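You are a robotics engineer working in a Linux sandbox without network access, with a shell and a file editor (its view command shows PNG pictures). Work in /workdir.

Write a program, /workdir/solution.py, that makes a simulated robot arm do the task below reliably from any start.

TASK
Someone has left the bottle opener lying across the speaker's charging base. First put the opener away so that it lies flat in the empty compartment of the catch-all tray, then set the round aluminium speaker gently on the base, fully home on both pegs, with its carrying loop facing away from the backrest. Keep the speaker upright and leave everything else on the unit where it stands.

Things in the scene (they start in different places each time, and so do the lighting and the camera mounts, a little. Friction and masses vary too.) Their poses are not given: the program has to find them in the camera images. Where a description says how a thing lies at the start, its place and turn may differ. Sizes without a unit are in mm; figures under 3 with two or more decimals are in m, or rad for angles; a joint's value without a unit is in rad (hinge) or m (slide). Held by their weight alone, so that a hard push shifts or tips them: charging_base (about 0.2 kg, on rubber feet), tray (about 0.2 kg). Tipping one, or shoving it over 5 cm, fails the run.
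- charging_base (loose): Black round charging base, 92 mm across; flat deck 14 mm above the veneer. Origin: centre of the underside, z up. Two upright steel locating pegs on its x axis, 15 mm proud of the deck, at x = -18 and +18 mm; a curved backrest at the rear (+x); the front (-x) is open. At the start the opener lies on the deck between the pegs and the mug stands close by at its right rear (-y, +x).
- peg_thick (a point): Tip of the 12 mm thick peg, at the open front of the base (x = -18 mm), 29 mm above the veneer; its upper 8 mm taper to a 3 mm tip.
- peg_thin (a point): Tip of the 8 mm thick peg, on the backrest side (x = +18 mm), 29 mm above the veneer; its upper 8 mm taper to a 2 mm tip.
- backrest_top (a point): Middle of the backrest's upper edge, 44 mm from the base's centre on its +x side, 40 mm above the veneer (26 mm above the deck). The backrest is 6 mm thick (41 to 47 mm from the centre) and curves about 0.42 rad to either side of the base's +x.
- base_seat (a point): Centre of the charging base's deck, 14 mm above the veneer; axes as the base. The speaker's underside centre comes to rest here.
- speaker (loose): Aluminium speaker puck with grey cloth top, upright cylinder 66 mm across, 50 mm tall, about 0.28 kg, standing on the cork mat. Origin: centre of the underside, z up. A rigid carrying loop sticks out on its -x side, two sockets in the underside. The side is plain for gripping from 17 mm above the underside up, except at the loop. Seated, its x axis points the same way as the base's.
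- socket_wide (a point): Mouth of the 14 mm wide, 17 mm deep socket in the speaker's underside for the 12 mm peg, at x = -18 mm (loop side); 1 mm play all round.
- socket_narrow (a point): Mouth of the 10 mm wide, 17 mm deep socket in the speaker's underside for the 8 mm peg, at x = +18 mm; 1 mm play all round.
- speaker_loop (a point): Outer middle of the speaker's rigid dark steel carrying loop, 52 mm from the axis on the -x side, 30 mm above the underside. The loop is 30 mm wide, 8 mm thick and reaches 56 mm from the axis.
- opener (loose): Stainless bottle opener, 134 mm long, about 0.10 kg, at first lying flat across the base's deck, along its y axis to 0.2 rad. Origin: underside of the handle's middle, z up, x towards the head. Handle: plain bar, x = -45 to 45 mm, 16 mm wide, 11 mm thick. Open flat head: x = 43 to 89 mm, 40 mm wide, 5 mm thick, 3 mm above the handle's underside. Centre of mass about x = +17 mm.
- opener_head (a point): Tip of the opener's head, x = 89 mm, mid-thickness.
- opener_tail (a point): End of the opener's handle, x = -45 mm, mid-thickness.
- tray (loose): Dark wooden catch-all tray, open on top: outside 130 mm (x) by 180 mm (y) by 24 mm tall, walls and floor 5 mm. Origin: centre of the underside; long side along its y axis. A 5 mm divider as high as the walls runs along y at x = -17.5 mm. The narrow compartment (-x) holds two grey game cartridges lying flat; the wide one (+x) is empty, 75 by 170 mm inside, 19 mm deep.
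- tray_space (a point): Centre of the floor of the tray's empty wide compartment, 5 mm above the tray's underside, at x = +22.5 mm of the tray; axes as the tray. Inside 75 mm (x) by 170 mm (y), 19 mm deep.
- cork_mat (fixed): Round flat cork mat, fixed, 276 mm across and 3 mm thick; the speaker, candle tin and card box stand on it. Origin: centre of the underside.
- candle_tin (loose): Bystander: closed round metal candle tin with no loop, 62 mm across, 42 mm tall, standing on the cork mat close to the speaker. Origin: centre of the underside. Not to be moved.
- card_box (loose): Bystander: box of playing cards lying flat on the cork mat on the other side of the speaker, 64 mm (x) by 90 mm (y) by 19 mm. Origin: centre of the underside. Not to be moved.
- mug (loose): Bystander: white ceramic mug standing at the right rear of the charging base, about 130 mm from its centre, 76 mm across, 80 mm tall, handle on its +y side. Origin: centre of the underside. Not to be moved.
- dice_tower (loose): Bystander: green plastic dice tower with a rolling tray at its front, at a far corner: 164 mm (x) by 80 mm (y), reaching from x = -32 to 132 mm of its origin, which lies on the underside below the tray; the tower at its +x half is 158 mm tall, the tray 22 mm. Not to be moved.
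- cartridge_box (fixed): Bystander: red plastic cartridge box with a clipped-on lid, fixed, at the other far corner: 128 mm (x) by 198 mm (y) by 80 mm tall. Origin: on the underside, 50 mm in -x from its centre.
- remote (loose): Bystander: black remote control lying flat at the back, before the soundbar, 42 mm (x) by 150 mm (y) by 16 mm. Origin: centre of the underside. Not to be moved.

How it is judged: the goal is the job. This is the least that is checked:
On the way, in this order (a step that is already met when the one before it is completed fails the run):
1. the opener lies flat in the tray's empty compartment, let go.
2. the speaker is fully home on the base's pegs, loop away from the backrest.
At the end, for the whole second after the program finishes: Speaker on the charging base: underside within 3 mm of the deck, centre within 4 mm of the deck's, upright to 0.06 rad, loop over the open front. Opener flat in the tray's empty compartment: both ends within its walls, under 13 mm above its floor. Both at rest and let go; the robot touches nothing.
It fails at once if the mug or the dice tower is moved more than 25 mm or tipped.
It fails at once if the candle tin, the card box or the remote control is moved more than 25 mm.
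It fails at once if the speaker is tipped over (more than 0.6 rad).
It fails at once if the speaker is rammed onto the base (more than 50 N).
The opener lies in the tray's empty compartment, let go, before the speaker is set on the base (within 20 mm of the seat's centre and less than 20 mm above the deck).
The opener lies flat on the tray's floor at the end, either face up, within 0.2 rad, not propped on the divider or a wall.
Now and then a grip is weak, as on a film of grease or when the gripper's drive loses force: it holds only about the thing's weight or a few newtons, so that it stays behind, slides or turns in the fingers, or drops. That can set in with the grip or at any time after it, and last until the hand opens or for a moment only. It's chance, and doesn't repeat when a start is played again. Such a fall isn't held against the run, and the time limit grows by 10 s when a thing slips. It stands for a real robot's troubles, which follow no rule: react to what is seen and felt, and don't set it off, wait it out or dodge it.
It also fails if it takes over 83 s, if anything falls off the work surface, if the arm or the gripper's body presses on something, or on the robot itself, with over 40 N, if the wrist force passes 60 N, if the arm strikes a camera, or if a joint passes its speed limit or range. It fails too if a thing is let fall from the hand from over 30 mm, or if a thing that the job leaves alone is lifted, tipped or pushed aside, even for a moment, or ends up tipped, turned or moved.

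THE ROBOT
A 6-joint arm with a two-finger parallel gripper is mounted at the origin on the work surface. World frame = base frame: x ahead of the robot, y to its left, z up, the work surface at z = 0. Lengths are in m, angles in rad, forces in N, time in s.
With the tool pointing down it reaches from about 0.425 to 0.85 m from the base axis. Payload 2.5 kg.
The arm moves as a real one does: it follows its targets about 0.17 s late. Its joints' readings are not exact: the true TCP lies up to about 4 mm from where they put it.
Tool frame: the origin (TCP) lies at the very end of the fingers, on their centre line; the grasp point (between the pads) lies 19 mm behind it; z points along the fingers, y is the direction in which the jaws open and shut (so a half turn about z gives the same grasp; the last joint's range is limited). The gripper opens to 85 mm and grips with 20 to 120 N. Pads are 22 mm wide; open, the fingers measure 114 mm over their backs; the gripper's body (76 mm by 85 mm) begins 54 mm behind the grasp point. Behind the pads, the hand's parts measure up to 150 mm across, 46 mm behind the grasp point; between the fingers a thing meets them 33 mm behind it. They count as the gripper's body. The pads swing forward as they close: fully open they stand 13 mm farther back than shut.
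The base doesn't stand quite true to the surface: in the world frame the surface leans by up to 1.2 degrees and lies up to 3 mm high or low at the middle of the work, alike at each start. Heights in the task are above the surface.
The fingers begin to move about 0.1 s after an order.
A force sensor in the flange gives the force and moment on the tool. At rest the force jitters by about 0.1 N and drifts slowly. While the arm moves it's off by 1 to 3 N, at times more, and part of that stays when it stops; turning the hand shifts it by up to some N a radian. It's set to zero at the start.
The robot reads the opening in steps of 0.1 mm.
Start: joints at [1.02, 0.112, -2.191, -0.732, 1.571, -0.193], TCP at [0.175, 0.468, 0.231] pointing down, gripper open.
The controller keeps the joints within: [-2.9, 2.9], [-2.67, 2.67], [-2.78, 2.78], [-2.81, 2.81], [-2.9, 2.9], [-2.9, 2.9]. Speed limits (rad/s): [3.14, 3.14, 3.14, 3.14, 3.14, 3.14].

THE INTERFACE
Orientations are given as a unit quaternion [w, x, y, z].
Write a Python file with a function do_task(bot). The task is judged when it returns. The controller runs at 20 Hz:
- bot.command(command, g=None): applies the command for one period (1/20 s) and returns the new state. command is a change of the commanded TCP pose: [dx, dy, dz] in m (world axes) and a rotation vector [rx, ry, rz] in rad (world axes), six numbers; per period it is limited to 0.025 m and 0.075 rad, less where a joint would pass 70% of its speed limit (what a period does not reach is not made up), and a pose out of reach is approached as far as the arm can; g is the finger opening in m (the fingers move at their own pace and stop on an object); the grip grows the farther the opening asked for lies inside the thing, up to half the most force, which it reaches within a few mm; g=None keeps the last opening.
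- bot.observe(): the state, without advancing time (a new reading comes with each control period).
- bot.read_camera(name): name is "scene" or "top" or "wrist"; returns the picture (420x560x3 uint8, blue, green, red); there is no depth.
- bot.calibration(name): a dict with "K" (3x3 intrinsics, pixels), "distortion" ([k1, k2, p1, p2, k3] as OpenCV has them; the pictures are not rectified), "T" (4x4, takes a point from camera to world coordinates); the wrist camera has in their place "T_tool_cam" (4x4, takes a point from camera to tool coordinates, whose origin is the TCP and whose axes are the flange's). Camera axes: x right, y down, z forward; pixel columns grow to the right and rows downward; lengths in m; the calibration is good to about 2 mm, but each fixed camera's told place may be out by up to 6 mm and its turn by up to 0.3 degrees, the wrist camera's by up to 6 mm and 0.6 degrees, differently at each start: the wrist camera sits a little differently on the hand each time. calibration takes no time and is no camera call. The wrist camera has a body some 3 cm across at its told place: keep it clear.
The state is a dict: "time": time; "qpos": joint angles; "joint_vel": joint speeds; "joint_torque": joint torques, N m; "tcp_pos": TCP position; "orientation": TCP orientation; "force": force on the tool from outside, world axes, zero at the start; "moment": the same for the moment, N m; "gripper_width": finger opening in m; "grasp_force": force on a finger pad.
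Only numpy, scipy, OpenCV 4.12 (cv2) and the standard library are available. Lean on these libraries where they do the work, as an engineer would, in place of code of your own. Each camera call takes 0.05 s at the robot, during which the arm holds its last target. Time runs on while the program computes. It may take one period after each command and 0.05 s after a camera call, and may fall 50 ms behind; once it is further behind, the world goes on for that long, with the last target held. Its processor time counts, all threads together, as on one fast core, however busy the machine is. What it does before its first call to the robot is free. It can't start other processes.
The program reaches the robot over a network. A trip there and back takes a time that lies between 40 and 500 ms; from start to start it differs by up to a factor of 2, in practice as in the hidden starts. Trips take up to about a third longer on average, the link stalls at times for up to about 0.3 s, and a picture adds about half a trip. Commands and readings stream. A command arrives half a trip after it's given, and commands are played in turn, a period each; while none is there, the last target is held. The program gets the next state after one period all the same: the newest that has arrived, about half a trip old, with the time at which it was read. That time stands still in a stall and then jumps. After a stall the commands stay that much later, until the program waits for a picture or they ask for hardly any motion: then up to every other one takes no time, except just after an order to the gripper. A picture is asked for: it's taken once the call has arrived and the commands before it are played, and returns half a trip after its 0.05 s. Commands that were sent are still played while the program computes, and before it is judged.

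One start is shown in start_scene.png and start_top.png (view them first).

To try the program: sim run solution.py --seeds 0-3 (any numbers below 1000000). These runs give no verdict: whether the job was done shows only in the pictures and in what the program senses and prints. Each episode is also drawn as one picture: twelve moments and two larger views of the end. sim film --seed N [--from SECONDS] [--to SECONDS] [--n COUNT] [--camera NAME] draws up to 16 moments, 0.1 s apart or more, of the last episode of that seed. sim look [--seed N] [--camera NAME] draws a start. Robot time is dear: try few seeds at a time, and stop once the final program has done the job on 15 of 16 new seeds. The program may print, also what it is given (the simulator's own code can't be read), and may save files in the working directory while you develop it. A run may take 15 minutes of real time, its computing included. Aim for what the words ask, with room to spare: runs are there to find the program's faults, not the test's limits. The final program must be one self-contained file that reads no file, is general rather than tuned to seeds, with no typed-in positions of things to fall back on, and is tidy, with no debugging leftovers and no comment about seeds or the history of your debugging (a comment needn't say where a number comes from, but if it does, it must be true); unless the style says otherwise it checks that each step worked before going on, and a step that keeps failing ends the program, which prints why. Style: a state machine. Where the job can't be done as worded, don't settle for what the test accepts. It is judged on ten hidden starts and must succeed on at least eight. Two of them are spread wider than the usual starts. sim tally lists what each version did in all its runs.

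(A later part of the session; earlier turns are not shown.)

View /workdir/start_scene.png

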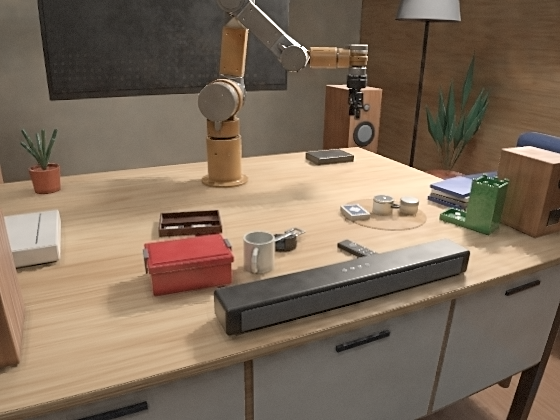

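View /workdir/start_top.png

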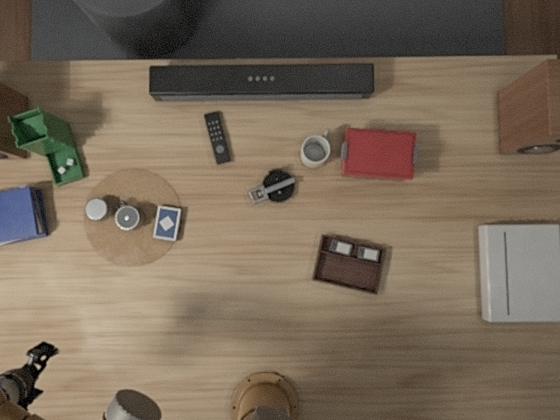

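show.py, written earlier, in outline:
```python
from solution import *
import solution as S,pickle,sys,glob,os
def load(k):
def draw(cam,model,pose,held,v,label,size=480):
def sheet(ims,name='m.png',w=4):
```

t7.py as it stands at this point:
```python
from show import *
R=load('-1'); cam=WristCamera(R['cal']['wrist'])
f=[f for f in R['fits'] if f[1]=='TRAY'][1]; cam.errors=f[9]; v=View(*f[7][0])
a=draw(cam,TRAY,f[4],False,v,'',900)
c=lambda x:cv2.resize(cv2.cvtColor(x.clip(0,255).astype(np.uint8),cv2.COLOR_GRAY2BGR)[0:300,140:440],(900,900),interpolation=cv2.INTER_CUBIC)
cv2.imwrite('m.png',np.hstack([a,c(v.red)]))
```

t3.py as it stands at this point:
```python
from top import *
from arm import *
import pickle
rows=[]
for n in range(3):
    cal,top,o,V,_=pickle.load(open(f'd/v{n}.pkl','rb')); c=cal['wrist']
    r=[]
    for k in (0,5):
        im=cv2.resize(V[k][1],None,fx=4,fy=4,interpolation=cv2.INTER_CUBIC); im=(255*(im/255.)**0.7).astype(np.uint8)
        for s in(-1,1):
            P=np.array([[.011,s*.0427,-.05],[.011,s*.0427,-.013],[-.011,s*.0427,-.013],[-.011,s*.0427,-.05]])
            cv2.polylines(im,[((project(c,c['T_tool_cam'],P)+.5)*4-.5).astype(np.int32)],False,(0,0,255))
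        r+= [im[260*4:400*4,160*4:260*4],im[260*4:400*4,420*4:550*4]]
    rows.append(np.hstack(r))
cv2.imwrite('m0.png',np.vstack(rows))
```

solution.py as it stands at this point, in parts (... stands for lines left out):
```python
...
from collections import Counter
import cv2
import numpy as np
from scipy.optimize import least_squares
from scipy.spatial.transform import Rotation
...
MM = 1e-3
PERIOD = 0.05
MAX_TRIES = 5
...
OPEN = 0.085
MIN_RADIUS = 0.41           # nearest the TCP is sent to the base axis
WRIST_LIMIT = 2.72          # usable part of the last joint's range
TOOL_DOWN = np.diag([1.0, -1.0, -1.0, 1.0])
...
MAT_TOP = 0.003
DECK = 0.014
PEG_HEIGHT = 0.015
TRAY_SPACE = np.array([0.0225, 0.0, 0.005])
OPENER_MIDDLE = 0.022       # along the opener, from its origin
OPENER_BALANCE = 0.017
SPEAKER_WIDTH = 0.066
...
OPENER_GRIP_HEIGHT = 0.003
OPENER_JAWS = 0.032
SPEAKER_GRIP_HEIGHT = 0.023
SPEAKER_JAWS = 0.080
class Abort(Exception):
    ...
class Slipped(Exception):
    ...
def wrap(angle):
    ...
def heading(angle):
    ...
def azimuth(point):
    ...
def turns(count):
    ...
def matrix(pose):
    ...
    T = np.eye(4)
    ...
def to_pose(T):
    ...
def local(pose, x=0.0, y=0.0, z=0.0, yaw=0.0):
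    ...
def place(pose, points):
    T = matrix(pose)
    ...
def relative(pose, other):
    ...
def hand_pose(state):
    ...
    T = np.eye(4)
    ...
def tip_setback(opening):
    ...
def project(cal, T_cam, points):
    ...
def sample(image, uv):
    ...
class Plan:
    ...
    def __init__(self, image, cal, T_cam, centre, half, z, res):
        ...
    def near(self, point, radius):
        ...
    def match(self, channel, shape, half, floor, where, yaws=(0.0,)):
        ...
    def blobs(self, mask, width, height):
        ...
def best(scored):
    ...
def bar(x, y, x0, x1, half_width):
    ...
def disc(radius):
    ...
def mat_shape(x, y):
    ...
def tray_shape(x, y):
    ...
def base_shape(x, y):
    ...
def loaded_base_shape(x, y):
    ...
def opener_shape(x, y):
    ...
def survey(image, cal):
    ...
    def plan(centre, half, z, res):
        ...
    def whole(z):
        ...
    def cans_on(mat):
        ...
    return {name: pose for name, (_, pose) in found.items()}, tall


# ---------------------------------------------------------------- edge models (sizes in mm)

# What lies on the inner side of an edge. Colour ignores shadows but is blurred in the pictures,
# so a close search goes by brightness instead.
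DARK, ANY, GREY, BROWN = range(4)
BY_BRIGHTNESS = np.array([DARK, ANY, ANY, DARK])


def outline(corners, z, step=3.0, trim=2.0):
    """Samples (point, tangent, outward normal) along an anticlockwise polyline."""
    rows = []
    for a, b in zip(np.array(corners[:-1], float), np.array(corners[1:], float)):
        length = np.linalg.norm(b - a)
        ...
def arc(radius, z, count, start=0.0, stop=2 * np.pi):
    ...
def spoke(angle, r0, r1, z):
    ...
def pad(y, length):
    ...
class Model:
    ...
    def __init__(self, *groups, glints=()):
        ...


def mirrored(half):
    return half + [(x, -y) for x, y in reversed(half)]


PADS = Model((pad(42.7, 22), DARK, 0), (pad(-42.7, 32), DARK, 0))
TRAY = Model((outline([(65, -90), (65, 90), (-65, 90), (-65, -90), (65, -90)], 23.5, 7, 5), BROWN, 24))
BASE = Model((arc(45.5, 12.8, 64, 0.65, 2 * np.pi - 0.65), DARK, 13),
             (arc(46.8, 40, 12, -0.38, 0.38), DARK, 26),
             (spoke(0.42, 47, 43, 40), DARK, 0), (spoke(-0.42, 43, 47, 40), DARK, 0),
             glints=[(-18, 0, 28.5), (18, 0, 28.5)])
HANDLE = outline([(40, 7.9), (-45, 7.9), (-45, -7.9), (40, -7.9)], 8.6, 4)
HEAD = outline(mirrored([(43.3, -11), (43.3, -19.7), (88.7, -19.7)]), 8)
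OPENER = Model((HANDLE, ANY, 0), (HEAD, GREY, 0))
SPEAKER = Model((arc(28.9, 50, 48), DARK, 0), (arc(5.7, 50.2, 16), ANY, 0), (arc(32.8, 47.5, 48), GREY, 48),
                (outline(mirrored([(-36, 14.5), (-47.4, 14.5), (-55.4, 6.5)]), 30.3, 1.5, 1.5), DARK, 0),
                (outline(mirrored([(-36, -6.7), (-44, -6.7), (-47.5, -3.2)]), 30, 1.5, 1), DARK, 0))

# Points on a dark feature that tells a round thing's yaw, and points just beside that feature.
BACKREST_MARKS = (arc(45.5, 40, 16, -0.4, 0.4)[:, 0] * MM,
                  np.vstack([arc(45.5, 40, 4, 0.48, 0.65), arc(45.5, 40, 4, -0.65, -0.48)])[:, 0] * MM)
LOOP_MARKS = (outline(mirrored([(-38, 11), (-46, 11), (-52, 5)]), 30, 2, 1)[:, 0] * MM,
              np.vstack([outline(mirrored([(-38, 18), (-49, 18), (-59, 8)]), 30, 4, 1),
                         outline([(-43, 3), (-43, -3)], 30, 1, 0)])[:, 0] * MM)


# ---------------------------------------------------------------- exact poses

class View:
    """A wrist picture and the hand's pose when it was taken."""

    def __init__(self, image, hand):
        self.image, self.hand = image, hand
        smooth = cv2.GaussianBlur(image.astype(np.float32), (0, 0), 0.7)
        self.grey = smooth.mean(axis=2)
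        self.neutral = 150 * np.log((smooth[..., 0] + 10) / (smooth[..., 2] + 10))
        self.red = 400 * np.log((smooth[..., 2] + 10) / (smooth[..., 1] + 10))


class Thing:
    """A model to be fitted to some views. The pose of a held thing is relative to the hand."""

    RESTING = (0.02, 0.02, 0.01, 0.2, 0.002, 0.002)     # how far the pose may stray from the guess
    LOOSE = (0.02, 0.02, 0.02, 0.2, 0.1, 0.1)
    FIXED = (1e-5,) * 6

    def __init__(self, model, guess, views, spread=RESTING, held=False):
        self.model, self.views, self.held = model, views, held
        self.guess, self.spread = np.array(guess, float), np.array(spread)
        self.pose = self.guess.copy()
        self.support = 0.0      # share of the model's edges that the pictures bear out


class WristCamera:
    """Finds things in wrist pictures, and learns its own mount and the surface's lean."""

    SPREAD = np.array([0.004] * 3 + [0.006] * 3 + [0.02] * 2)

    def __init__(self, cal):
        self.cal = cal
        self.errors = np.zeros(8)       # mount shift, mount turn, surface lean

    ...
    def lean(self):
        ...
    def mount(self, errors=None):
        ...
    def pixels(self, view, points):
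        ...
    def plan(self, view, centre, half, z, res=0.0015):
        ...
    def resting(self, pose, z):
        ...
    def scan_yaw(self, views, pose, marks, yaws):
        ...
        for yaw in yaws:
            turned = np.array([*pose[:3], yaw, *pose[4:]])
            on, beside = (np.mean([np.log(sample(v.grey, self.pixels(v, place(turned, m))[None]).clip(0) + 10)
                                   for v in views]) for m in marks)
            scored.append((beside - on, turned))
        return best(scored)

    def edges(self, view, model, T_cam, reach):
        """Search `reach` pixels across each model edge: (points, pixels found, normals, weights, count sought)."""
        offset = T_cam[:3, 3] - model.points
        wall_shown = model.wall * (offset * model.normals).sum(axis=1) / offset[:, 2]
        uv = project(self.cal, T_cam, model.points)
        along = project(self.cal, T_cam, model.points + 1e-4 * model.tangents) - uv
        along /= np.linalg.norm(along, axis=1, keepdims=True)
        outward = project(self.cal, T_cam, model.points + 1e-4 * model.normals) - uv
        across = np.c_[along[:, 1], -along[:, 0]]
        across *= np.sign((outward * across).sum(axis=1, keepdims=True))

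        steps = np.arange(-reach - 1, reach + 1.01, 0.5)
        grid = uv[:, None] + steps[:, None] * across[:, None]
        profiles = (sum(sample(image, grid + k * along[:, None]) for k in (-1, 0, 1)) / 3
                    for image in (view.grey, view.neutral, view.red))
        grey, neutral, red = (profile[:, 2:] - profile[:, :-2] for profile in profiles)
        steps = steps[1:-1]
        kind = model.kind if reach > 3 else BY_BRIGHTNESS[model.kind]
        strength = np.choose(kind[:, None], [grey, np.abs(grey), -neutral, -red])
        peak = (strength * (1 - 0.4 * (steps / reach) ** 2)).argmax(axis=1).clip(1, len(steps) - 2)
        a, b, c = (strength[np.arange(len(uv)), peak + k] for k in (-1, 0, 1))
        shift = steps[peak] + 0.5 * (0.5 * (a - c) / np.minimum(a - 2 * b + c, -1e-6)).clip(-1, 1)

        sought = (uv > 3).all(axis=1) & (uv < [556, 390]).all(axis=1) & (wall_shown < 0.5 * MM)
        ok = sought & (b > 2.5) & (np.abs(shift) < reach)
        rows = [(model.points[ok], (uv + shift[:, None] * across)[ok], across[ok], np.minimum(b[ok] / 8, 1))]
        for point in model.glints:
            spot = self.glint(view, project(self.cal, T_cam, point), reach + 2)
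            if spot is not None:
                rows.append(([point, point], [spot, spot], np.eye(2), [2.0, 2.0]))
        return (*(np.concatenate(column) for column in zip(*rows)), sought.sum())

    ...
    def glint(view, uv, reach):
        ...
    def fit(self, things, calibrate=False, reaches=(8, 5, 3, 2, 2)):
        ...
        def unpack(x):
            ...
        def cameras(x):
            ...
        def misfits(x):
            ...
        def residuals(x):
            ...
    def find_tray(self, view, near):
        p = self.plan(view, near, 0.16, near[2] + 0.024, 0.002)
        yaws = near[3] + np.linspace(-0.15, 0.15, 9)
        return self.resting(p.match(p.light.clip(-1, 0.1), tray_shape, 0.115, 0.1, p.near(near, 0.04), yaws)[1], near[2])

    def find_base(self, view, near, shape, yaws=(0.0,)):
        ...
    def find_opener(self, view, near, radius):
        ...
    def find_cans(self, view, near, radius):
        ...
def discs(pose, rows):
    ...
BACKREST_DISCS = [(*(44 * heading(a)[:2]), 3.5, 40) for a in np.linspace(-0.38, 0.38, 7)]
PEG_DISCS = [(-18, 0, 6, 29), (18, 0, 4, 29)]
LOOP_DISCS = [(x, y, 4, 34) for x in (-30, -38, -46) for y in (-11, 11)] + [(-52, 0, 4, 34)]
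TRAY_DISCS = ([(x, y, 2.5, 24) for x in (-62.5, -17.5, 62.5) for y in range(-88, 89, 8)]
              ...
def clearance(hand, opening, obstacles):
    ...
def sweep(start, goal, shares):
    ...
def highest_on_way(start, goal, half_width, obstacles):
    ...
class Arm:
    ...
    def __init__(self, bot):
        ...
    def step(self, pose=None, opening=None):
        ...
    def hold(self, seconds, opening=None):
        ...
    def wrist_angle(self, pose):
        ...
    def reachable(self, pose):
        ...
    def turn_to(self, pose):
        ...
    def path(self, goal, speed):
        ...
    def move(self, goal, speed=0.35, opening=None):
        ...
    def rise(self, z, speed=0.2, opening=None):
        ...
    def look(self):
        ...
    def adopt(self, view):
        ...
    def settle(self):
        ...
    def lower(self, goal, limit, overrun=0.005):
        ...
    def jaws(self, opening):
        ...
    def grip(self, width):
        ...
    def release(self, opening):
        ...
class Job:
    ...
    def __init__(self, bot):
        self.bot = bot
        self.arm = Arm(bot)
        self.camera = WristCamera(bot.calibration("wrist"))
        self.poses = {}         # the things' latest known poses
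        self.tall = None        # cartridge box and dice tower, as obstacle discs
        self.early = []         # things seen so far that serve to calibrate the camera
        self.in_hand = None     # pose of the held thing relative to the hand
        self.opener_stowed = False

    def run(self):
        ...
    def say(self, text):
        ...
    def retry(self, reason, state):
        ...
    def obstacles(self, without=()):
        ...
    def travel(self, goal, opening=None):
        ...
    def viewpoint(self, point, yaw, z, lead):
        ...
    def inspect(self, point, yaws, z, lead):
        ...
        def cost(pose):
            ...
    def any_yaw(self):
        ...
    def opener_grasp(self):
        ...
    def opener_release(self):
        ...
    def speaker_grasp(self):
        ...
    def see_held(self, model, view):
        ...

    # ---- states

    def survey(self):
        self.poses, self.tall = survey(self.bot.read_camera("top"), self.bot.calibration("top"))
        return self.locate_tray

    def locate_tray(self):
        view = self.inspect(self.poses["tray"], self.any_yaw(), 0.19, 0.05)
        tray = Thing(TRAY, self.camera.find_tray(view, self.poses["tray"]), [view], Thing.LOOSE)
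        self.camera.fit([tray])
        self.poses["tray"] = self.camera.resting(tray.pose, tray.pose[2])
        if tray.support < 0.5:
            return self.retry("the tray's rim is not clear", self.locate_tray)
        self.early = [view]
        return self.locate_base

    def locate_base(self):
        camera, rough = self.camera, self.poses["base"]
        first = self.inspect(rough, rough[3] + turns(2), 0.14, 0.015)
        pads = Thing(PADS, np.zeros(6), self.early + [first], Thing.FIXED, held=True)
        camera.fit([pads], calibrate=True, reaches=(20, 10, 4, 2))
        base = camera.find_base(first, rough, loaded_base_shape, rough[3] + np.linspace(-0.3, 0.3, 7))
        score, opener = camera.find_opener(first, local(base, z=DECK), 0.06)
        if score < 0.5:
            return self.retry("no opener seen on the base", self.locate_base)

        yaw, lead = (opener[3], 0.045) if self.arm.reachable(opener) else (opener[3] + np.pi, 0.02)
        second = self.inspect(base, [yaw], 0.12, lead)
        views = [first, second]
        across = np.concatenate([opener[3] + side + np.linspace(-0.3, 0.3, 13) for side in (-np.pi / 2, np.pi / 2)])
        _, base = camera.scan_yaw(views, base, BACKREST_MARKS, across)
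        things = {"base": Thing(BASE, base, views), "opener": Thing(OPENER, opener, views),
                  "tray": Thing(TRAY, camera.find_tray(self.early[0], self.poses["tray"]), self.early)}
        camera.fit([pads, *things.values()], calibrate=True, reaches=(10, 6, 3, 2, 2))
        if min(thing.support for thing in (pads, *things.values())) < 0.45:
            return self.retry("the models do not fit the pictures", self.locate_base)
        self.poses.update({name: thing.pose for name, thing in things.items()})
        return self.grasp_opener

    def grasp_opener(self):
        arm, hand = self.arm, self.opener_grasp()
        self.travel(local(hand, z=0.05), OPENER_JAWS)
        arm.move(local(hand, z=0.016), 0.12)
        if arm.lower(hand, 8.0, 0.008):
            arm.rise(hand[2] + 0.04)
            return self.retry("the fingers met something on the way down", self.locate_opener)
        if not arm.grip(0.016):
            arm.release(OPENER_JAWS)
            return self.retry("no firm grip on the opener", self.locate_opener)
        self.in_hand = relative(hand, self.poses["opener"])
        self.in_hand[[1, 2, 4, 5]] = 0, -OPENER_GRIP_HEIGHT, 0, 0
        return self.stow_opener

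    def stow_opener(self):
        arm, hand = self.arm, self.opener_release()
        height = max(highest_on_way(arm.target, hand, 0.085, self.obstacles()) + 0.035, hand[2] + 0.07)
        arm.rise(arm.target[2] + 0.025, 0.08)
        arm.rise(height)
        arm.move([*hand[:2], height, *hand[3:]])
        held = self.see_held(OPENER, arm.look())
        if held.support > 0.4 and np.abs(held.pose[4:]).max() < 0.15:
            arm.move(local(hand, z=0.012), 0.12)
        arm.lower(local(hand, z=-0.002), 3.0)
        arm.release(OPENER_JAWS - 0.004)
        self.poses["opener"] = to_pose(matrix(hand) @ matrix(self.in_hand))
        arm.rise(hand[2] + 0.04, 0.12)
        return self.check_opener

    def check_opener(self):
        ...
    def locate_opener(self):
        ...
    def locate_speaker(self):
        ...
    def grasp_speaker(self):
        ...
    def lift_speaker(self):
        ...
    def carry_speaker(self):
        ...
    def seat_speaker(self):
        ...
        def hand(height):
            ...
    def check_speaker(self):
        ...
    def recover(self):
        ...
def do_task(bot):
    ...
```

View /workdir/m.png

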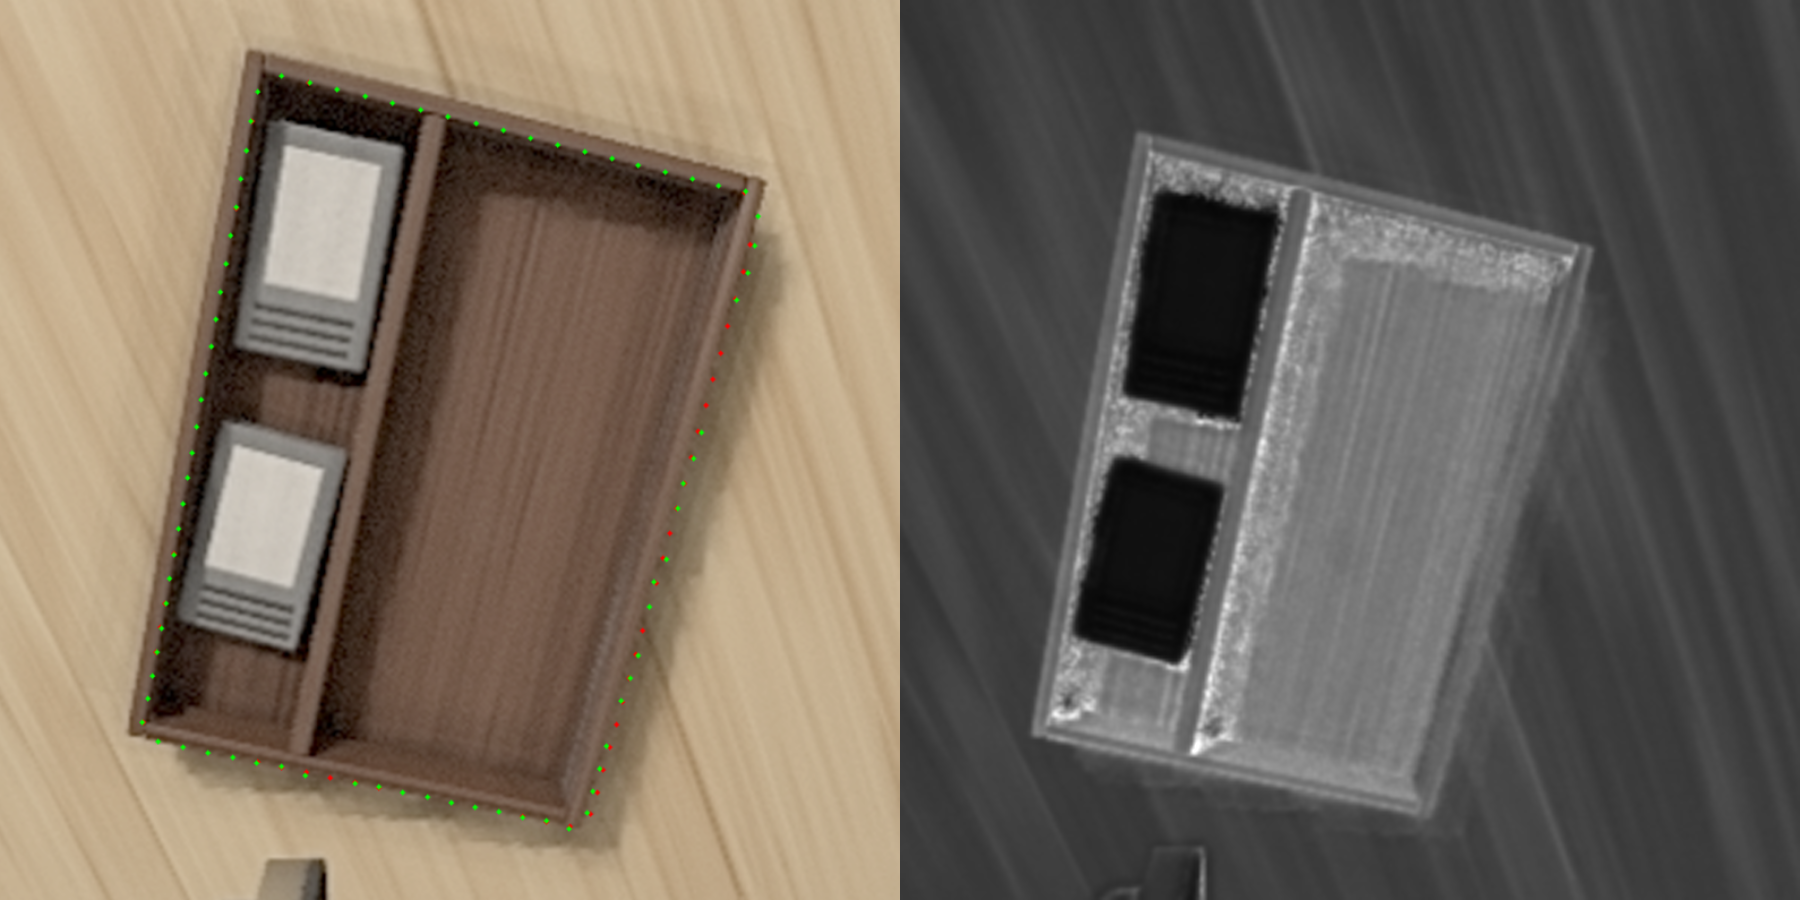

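```bash
cd /workdir; python3 - <<'E'
s=open('solution.py').read()
s=s.replace('''DARK, ANY, GREY, BROWN = range(4)
BY_BRIGHTNESS = np.array([DARK, ANY, ANY, DARK])
''','''DARK, ANY, GREY = range(3)
''')
s=s.replace('''        self.red = 400 * np.log((smooth[..., 2] + 10) / (smooth[..., 1] + 10))
''','')
s=s.replace('''TRAY = Model((outline([(65, -90), (65, 90), (-65, 90), (-65, -90), (65, -90)], 23.5, 7, 5), BROWN, 24))
''','''TRAY = Model((rectangle(-65, 65, 90, 23.5), DARK, 24),
             (rectangle(-60, -20, 85, 23.5), ANY, 0), (rectangle(-15, 60, 85, 23.5), ANY, 0))
''')
s=s.replace('''def arc(''','''def rectangle(x0, x1, half_y, z):
    return outline([(x1, -half_y), (x1, half_y), (x0, half_y), (x0, -half_y), (x1, -half_y)], z, 10, 5)


def arc(''')
s=s.replace("-7.9)], 8.6, 4)","-7.9)], 7.5, 4)").replace("(88.7, -19.7)]), 8)","(88.7, -19.7)]), 6.5)")
a=s.index("    def edges(self"); b=s.index("        for point in model.glints")
s=s[:a]+'''    def profiles(self, view, model, T_cam, reach):
        """Edge strength along lines across the model's edges: (pixels, directions, steps, strengths)."""
        uv = project(self.cal, T_cam, model.points)
        along = project(self.cal, T_cam, model.points + 1e-4 * model.tangents) - uv
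        along /= np.linalg.norm(along, axis=1, keepdims=True)
        outward = project(self.cal, T_cam, model.points + 1e-4 * model.normals) - uv
        across = np.c_[along[:, 1], -along[:, 0]]
        across *= np.sign((outward * across).sum(axis=1, keepdims=True))

        steps = np.arange(-reach - 1, reach + 1.01, 0.5)
        grid = uv[:, None] + steps[:, None] * across[:, None]
        values = (sum(sample(image, grid + k * along[:, None]) for k in (-1, 0, 1)) / 3
                  for image in (view.grey, view.neutral))
        grey, neutral = (value[:, 2:] - value[:, :-2] for value in values)
        strength = np.choose(model.kind[:, None], [grey, np.abs(grey), -neutral if reach > 3 else np.abs(grey)])
        return uv, across, steps[1:-1], strength

    def vote(self, view, model, pose):
        """The nearby pose on which most edges agree; for models whose edges lie close together."""
        T_cam = np.linalg.inv(matrix(pose)) @ matrix(view.hand) @ self.mount()
        uv, across, steps, strength = self.profiles(view, model, T_cam, 14)
        units = np.diag([1 * MM, 1 * MM, 3 * MM, 0.01, 0, 0])[:4]
        slopes = np.array([((self.pixels(view, place(pose + u, model.points)) - uv) * across).sum(axis=1) for u in units])
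        trials = np.mgrid[-7:8, -7:8, -4:5, -4:5].reshape(4, -1).T
        bins = np.rint(2 * (trials @ slopes - steps[0])).astype(int).clip(0, len(steps) - 1)
        votes = np.sqrt(strength.clip(0))[np.arange(len(uv)), bins].sum(axis=1)
        return pose + trials[votes.argmax()] @ units

    def edges(self, view, model, T_cam, reach):
        """Search `reach` pixels across each model edge: (points, pixels found, normals, weights, count sought)."""
        uv, across, steps, strength = self.profiles(view, model, T_cam, reach)
        peak = (strength * (1 - 0.4 * (steps / reach) ** 2)).argmax(axis=1).clip(1, len(steps) - 2)
        a, b, c = (strength[np.arange(len(uv)), peak + k] for k in (-1, 0, 1))
        shift = steps[peak] + 0.5 * (0.5 * (a - c) / np.minimum(a - 2 * b + c, -1e-6)).clip(-1, 1)

        offset = T_cam[:3, 3] - model.points
        wall_shown = model.wall * (offset * model.normals).sum(axis=1) / offset[:, 2]
        sought = (uv > 3).all(axis=1) & (uv < [556, 390]).all(axis=1) & (wall_shown < 0.5 * MM)
        ok = sought & (b > 2.5) & (np.abs(shift) < reach)
        rows = [(model.points[ok], (uv + shift[:, None] * across)[ok], across[ok], np.minimum(b[ok] / 8, 1))]
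'''+s[b:]
s=s.replace('''        return self.resting(p.match(p.light.clip(-1, 0.1), tray_shape, 0.115, 0.1, p.near(near, 0.04), yaws)[1], near[2])
''','''        _, pose = p.match(p.light.clip(-1, 0.1), tray_shape, 0.115, 0.1, p.near(near, 0.04), yaws)
        return self.vote(view, TRAY, self.resting(pose, near[2]))
''')
open('solution.py','w').write(s)
E
cat > t7.py <<'E'
from show import *
import time
ims=[]
def go(cal,v,near):
    cam=WristCamera(cal); pads=Thing(PADS,np.zeros(6),[v],Thing.FIXED,True); cam.fit([pads],True,(20,10,4,2))
    t0=time.process_time(); g=cam.find_tray(v,near); t0=time.process_time()-t0
    t=Thing(TRAY,g,[v],(.02,.02,.01,.2,.03,.03)); cam.fit([t],reaches=(2.5,2,2)); print(g*1e3,t.pose*1e3,round(t.support,2),round(pads.support,2),round(t0,2)); ims.append(draw(cam,TRAY,t.pose,False,v,''))
R=load('-1'); f=R['fits'][0]
go(R['cal']['wrist'],View(*f[7][0]),survey(R['pics'][0][2],R['cal']['top'])[0]['tray'])
for n in range(3):
    cal,top,o,V,_=pickle.load(open(f'd/v{n}.pkl','rb'))
    for v in V[4:7]: go(cal['wrist'],View(v[1],hand_pose(v[2])),survey(top,cal['top'])[0]['tray'])
sheet(ims)
E
OMP_NUM_THREADS=1 python3 t7.py
```

View /workdir/m.png

```text
[ 434.   231.     0.  5690.1    0.     0. ] [ 433.8  230.8    0.4 5691.1   -9.6    9. ] 0.93 0.81 0.08
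[ 434.   231.     0.  5690.1    0.     0. ] [ 433.9  231.2   -1.3 5690.2  -11.7   17.2] 0.8 1.0 0.05
[ 435.   231.     0.  5680.1    0.     0. ] [ 435.3  231.1    0.3 5681.    -6.6   -9.2] 0.86 1.0 0.06
[ 434.   230.     0.  5697.6    0.     0. ] [ 434.7  230.    -1.2 5692.6  -18.1   15.6] 0.89 0.89 0.05
[ 621.  -105.     0.  4759.9    0.     0. ] [ 620.7 -105.2   -1.5 4762.9  -18.4   14.1] 0.8 1.0 0.05
[ 622.  -104.     0.  4752.4    0.     0. ] [ 621.3 -103.6   -2.  4756.3   -6.5   16.7] 0.85 1.0 0.05
[ 622.  -105.    -3.  4769.9    0.     0. ] [ 621.6 -104.9   -2.7 4765.5  -15.1   25.8] 0.84 0.92 0.05
[ 375.  346.    0. 2628.    0.    0.] [ 374.8  345.9   -0.1 2624.1    3.4   18.4] 0.86 1.0 0.05
[ 375.  345.    0. 2618.    0.    0.] [ 375.1  345.2   -0.9 2623.6  -13.8   16.2] 0.92 1.0 0.05
[ 372.  341.    0. 2628.    0.    0.] [ 372.6  341.3   -0.8 2625.9   -9.6   20.2] 0.88 0.94 0.05
```

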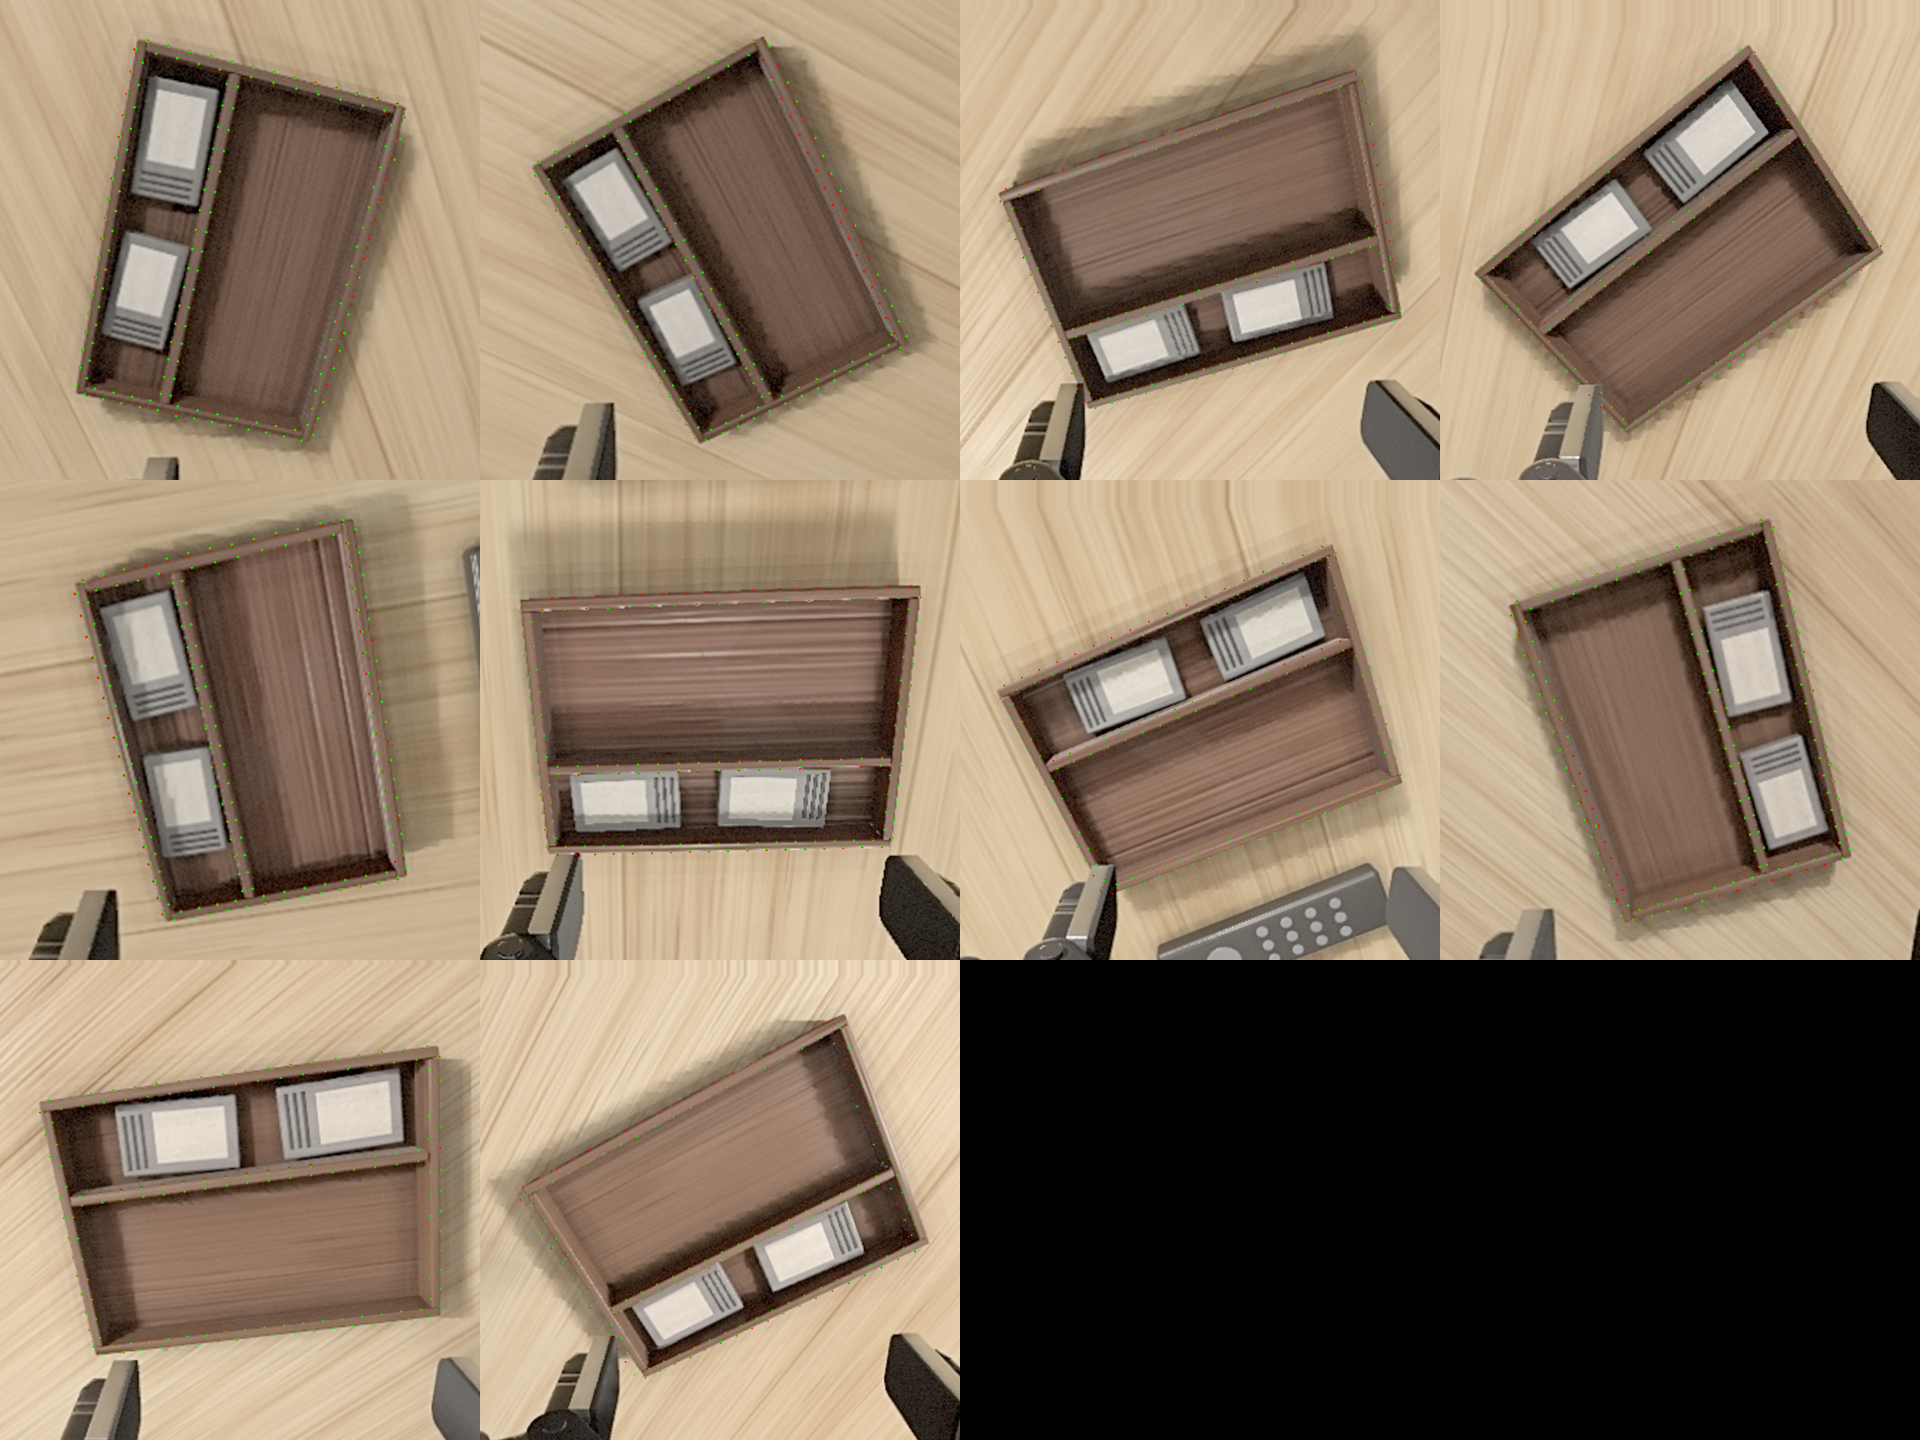

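```bash
cd /workdir; python3 - <<'E'
s=open('solution.py').read()
a=s.index("    def locate_tray(self)"); b=s.index("    def stow_opener")
s=s[:a]+'''    def locate_tray(self):
        camera = self.camera
        view = self.inspect(self.poses["tray"], self.any_yaw(), 0.19, 0.05)
        pads = Thing(PADS, np.zeros(6), [view], Thing.FIXED, held=True)
        camera.fit([pads], calibrate=True, reaches=(20, 10, 4, 2))
        tray = Thing(TRAY, camera.find_tray(view, self.poses["tray"]), [view])
        camera.fit([pads, tray], calibrate=True, reaches=(2.5, 2))
        self.poses["tray"], self.tray_view = tray.pose, view
        if tray.support < 0.5:
            return self.retry("the tray's rim is not clear", self.locate_tray)
        return self.locate_base

    def locate_base(self):
        """Measure the base and the opener from two sides, which also completes the camera's calibration."""
        camera, rough = self.camera, self.poses["base"]
        first = self.inspect(rough, rough[3] + turns(2), 0.14, 0.015)
        base = camera.find_base(first, rough, loaded_base_shape, rough[3] + np.linspace(-0.3, 0.3, 7))
        score, opener = camera.find_opener(first, local(base, z=DECK), 0.06)
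        if score < 0.5:
            return self.retry("no opener seen on the base", self.locate_base)

        yaw, lead = (opener[3], 0.045) if self.arm.reachable(opener) else (opener[3] + np.pi, 0.02)
        views = [first, self.inspect(base, [yaw], 0.12, lead)]
        across = np.concatenate([opener[3] + side + np.linspace(-0.3, 0.3, 13) for side in (-np.pi / 2, np.pi / 2)])
        pads = Thing(PADS, np.zeros(6), views + [self.tray_view], Thing.FIXED, held=True)
        base = Thing(BASE, camera.scan_yaw(views, base, BACKREST_MARKS, across)[1], views)
        opener = Thing(OPENER, opener, views)
        camera.fit([pads, base, opener], calibrate=True, reaches=(10, 6, 3))
        tray = Thing(TRAY, camera.vote(self.tray_view, TRAY, self.poses["tray"]), [self.tray_view])
        base, opener = Thing(BASE, base.pose, views), Thing(OPENER, opener.pose, views)
        camera.fit([pads, base, opener, tray], calibrate=True, reaches=(2.5, 2))
        if min(thing.support for thing in (pads, base, opener, tray)) < 0.45:
            return self.retry("the models do not fit the pictures", self.locate_base)
        opener.pose[2] += DECK - relative(base.pose, opener.pose)[2]
        self.poses.update(base=base.pose, opener=opener.pose, tray=tray.pose)
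        return self.grasp_opener

    def grasp_opener(self):
        arm, hand = self.arm, self.opener_grasp()
        self.travel(local(hand, z=0.05), OPENER_JAWS)
        arm.move(local(hand, z=0.016), 0.12)
        if arm.lower(hand, 5.0, 0.006):
            if arm.target[2] > hand[2] + 0.003:
                arm.rise(hand[2] + 0.04)
                return self.retry("the fingers met something on the way down", self.locate_opener)
            arm.rise(arm.target[2] + 0.004, 0.05)
        if not arm.grip(0.015):
            arm.release(OPENER_JAWS)
            arm.rise(hand[2] + 0.04)
            return self.retry("no firm grip on the opener", self.locate_opener)
        self.in_hand = relative(hand, self.poses["opener"])
        self.in_hand[[1, 2, 4, 5]] = 0, -OPENER_GRIP_HEIGHT, 0, 0
        return self.stow_opener

'''+s[b:]
s=s.replace("        self.early = []         # things seen so far that serve to calibrate the camera\n","        self.tray_view = None   # kept for refitting once the camera is calibrated\n")
s=s.replace("[0.006] * 3 + [0.02] * 2","[0.006] * 3 + [0.012] * 2")
s=s.replace("""        if held.support > 0.4 and np.abs(held.pose[4:]).max() < 0.15:
            arm.move(local(hand, z=0.012), 0.12)
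        arm.lower(local(hand, z=-0.002), 3.0)""","""        if held.support > 0.4 and np.abs(held.pose[4:]).max() < 0.15:
            arm.move(local(hand, z=0.012), 0.12)
        arm.lower(local(hand, z=-0.005), 3.0, 0.004)""")
open('solution.py','w').write(s)
E
sim run dev.py --seeds 0; python3 show.py -1
```

View /workdir/m.png

```text
seed 0: ran (52.63 s, 1.44 s of it while the program computed)
  peaks (forces smoothed over 0.04 s; joint_speed as a share of its limit): {'wrist_N': 18.49, 'joint_speed': 0.59}
  printed:
      0.0 s  survey
      0.0 s  locate_tray
             errors [ 2.5  2.3 -0.9 -2.8 -0.5 -3.4  0.   0. ]
             TRAY  [ 434.1  231.     0.4 5691.2   -5.1    5.4] moved [0.1 0.  0.4 1.2] sup 0.94 cpu 0.03
             errors [ 2.3  2.4 -0.8 -3.6 -2.2 -3.1 -4.9  5.2]
      2.4 s  locate_base
             BASE  [544.9 -72.5  -1.8 368.4 -19.   18.1] moved [  0.4   1.   -1.8 -27.6] sup 0.82 cpu 0.10
             OPENER  [ 543.   -70.4   11.3 2017.2  -18.5   17.6] moved [ 0.9 -1.1 -2.7  0.4] sup 0.79 cpu 0.10
             errors [  1.9   3.4  -1.1 -10.7  -5.2  -3.  -18.5  17.6]
             BASE  [544.9 -72.7  -1.8 366.1 -26.4  18. ] moved [-0.  -0.1  0.  -2.3] sup 0.87 cpu 0.10
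             OPENER  [ 542.8  -70.5   11.7 2015.1  -25.1   16.8] moved [-0.2 -0.1  0.4 -2.2] sup 0.87 cpu 0.10
             TRAY  [ 435.7  231.1   -0.4 5691.7  -11.7    4.4] moved [-0.4  0.1 -0.8  0.5] sup 0.93 cpu 0.10
             errors [  1.9   3.5  -1.1 -11.1  -5.4  -2.4 -25.1  16.8]
      6.6 s  grasp_opener
     10.7 s  stow_opener
     11.2 s  recover
     11.6 s    the opener slipped
     11.6 s  locate_opener
             OPENER  [ 541.6  -72.1   10.3 2016.2  -84.3  146.2] moved [ 0.2 -1.6  6.8 -0.6] sup 0.80 cpu 0.03
     14.3 s  grasp_opener
     18.2 s  stow_opener
     18.6 s  recover
     19.1 s    the opener slipped
     19.1 s  locate_opener
             OPENER  [ 539.3  -72.7   10.1 2014.1  -87.5  116.8] moved [ 0.  -2.4  6.5 -2.7] sup 0.79 cpu 0.03
     21.6 s  grasp_opener
     25.4 s  stow_opener
             OPENER held [-20.    0.1   0.   16.4 -23.4  -3.7] moved [-0.   0.1  3.  15.6] sup 0.64 cpu 0.03
     31.8 s  check_opener
             OPENER  [441.6 200.3   3.9 926.8 -27.8 -43.4] moved [ -1.9  -0.6  -1.5 -16.2] sup 0.75 cpu 0.02
     33.0 s  locate_speaker
             SPEAKER  [ 447.4 -252.1    4.8 1623.4  -24.1   16.7] moved [ -0.1  -0.1   4.8 -34.7] sup 0.86 cpu 0.04
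     38.4 s  grasp_speaker
     41.3 s  lift_speaker
             SPEAKER held [   0.6    0.4  -13.7 3150.5    0.6   13.2] moved [0.6 0.4 1.4 8.9] sup 0.70 cpu 0.02
     42.3 s  carry_speaker
             BASE  [543.3 -75.3  -1.  361.2 -25.3  17. ] moved [ -1.7   1.9   0.8 -84.9] sup 0.94 cpu 0.02
             SPEAKER held [   0.3    0.2  -13.4 3147.8   -5.9   23.9] moved [-0.3 -0.2  0.4 -2.7] sup 0.66 cpu 0.02
     44.8 s  seat_speaker
     49.8 s  check_speaker
             SPEAKER  [544.2 -74.9  15.5 360.6 -12.5  35. ] moved [ 0.7  0.   2.6 -0.5] sup 0.83 cpu 0.04
     51.2 s  done: the opener is in the tray and the speaker is home
    /workdir/d/r23586_19394.pkl delay 0.34
seed 0 drawn, picture: /workdir/pics/film_7_0.png
1 run
```

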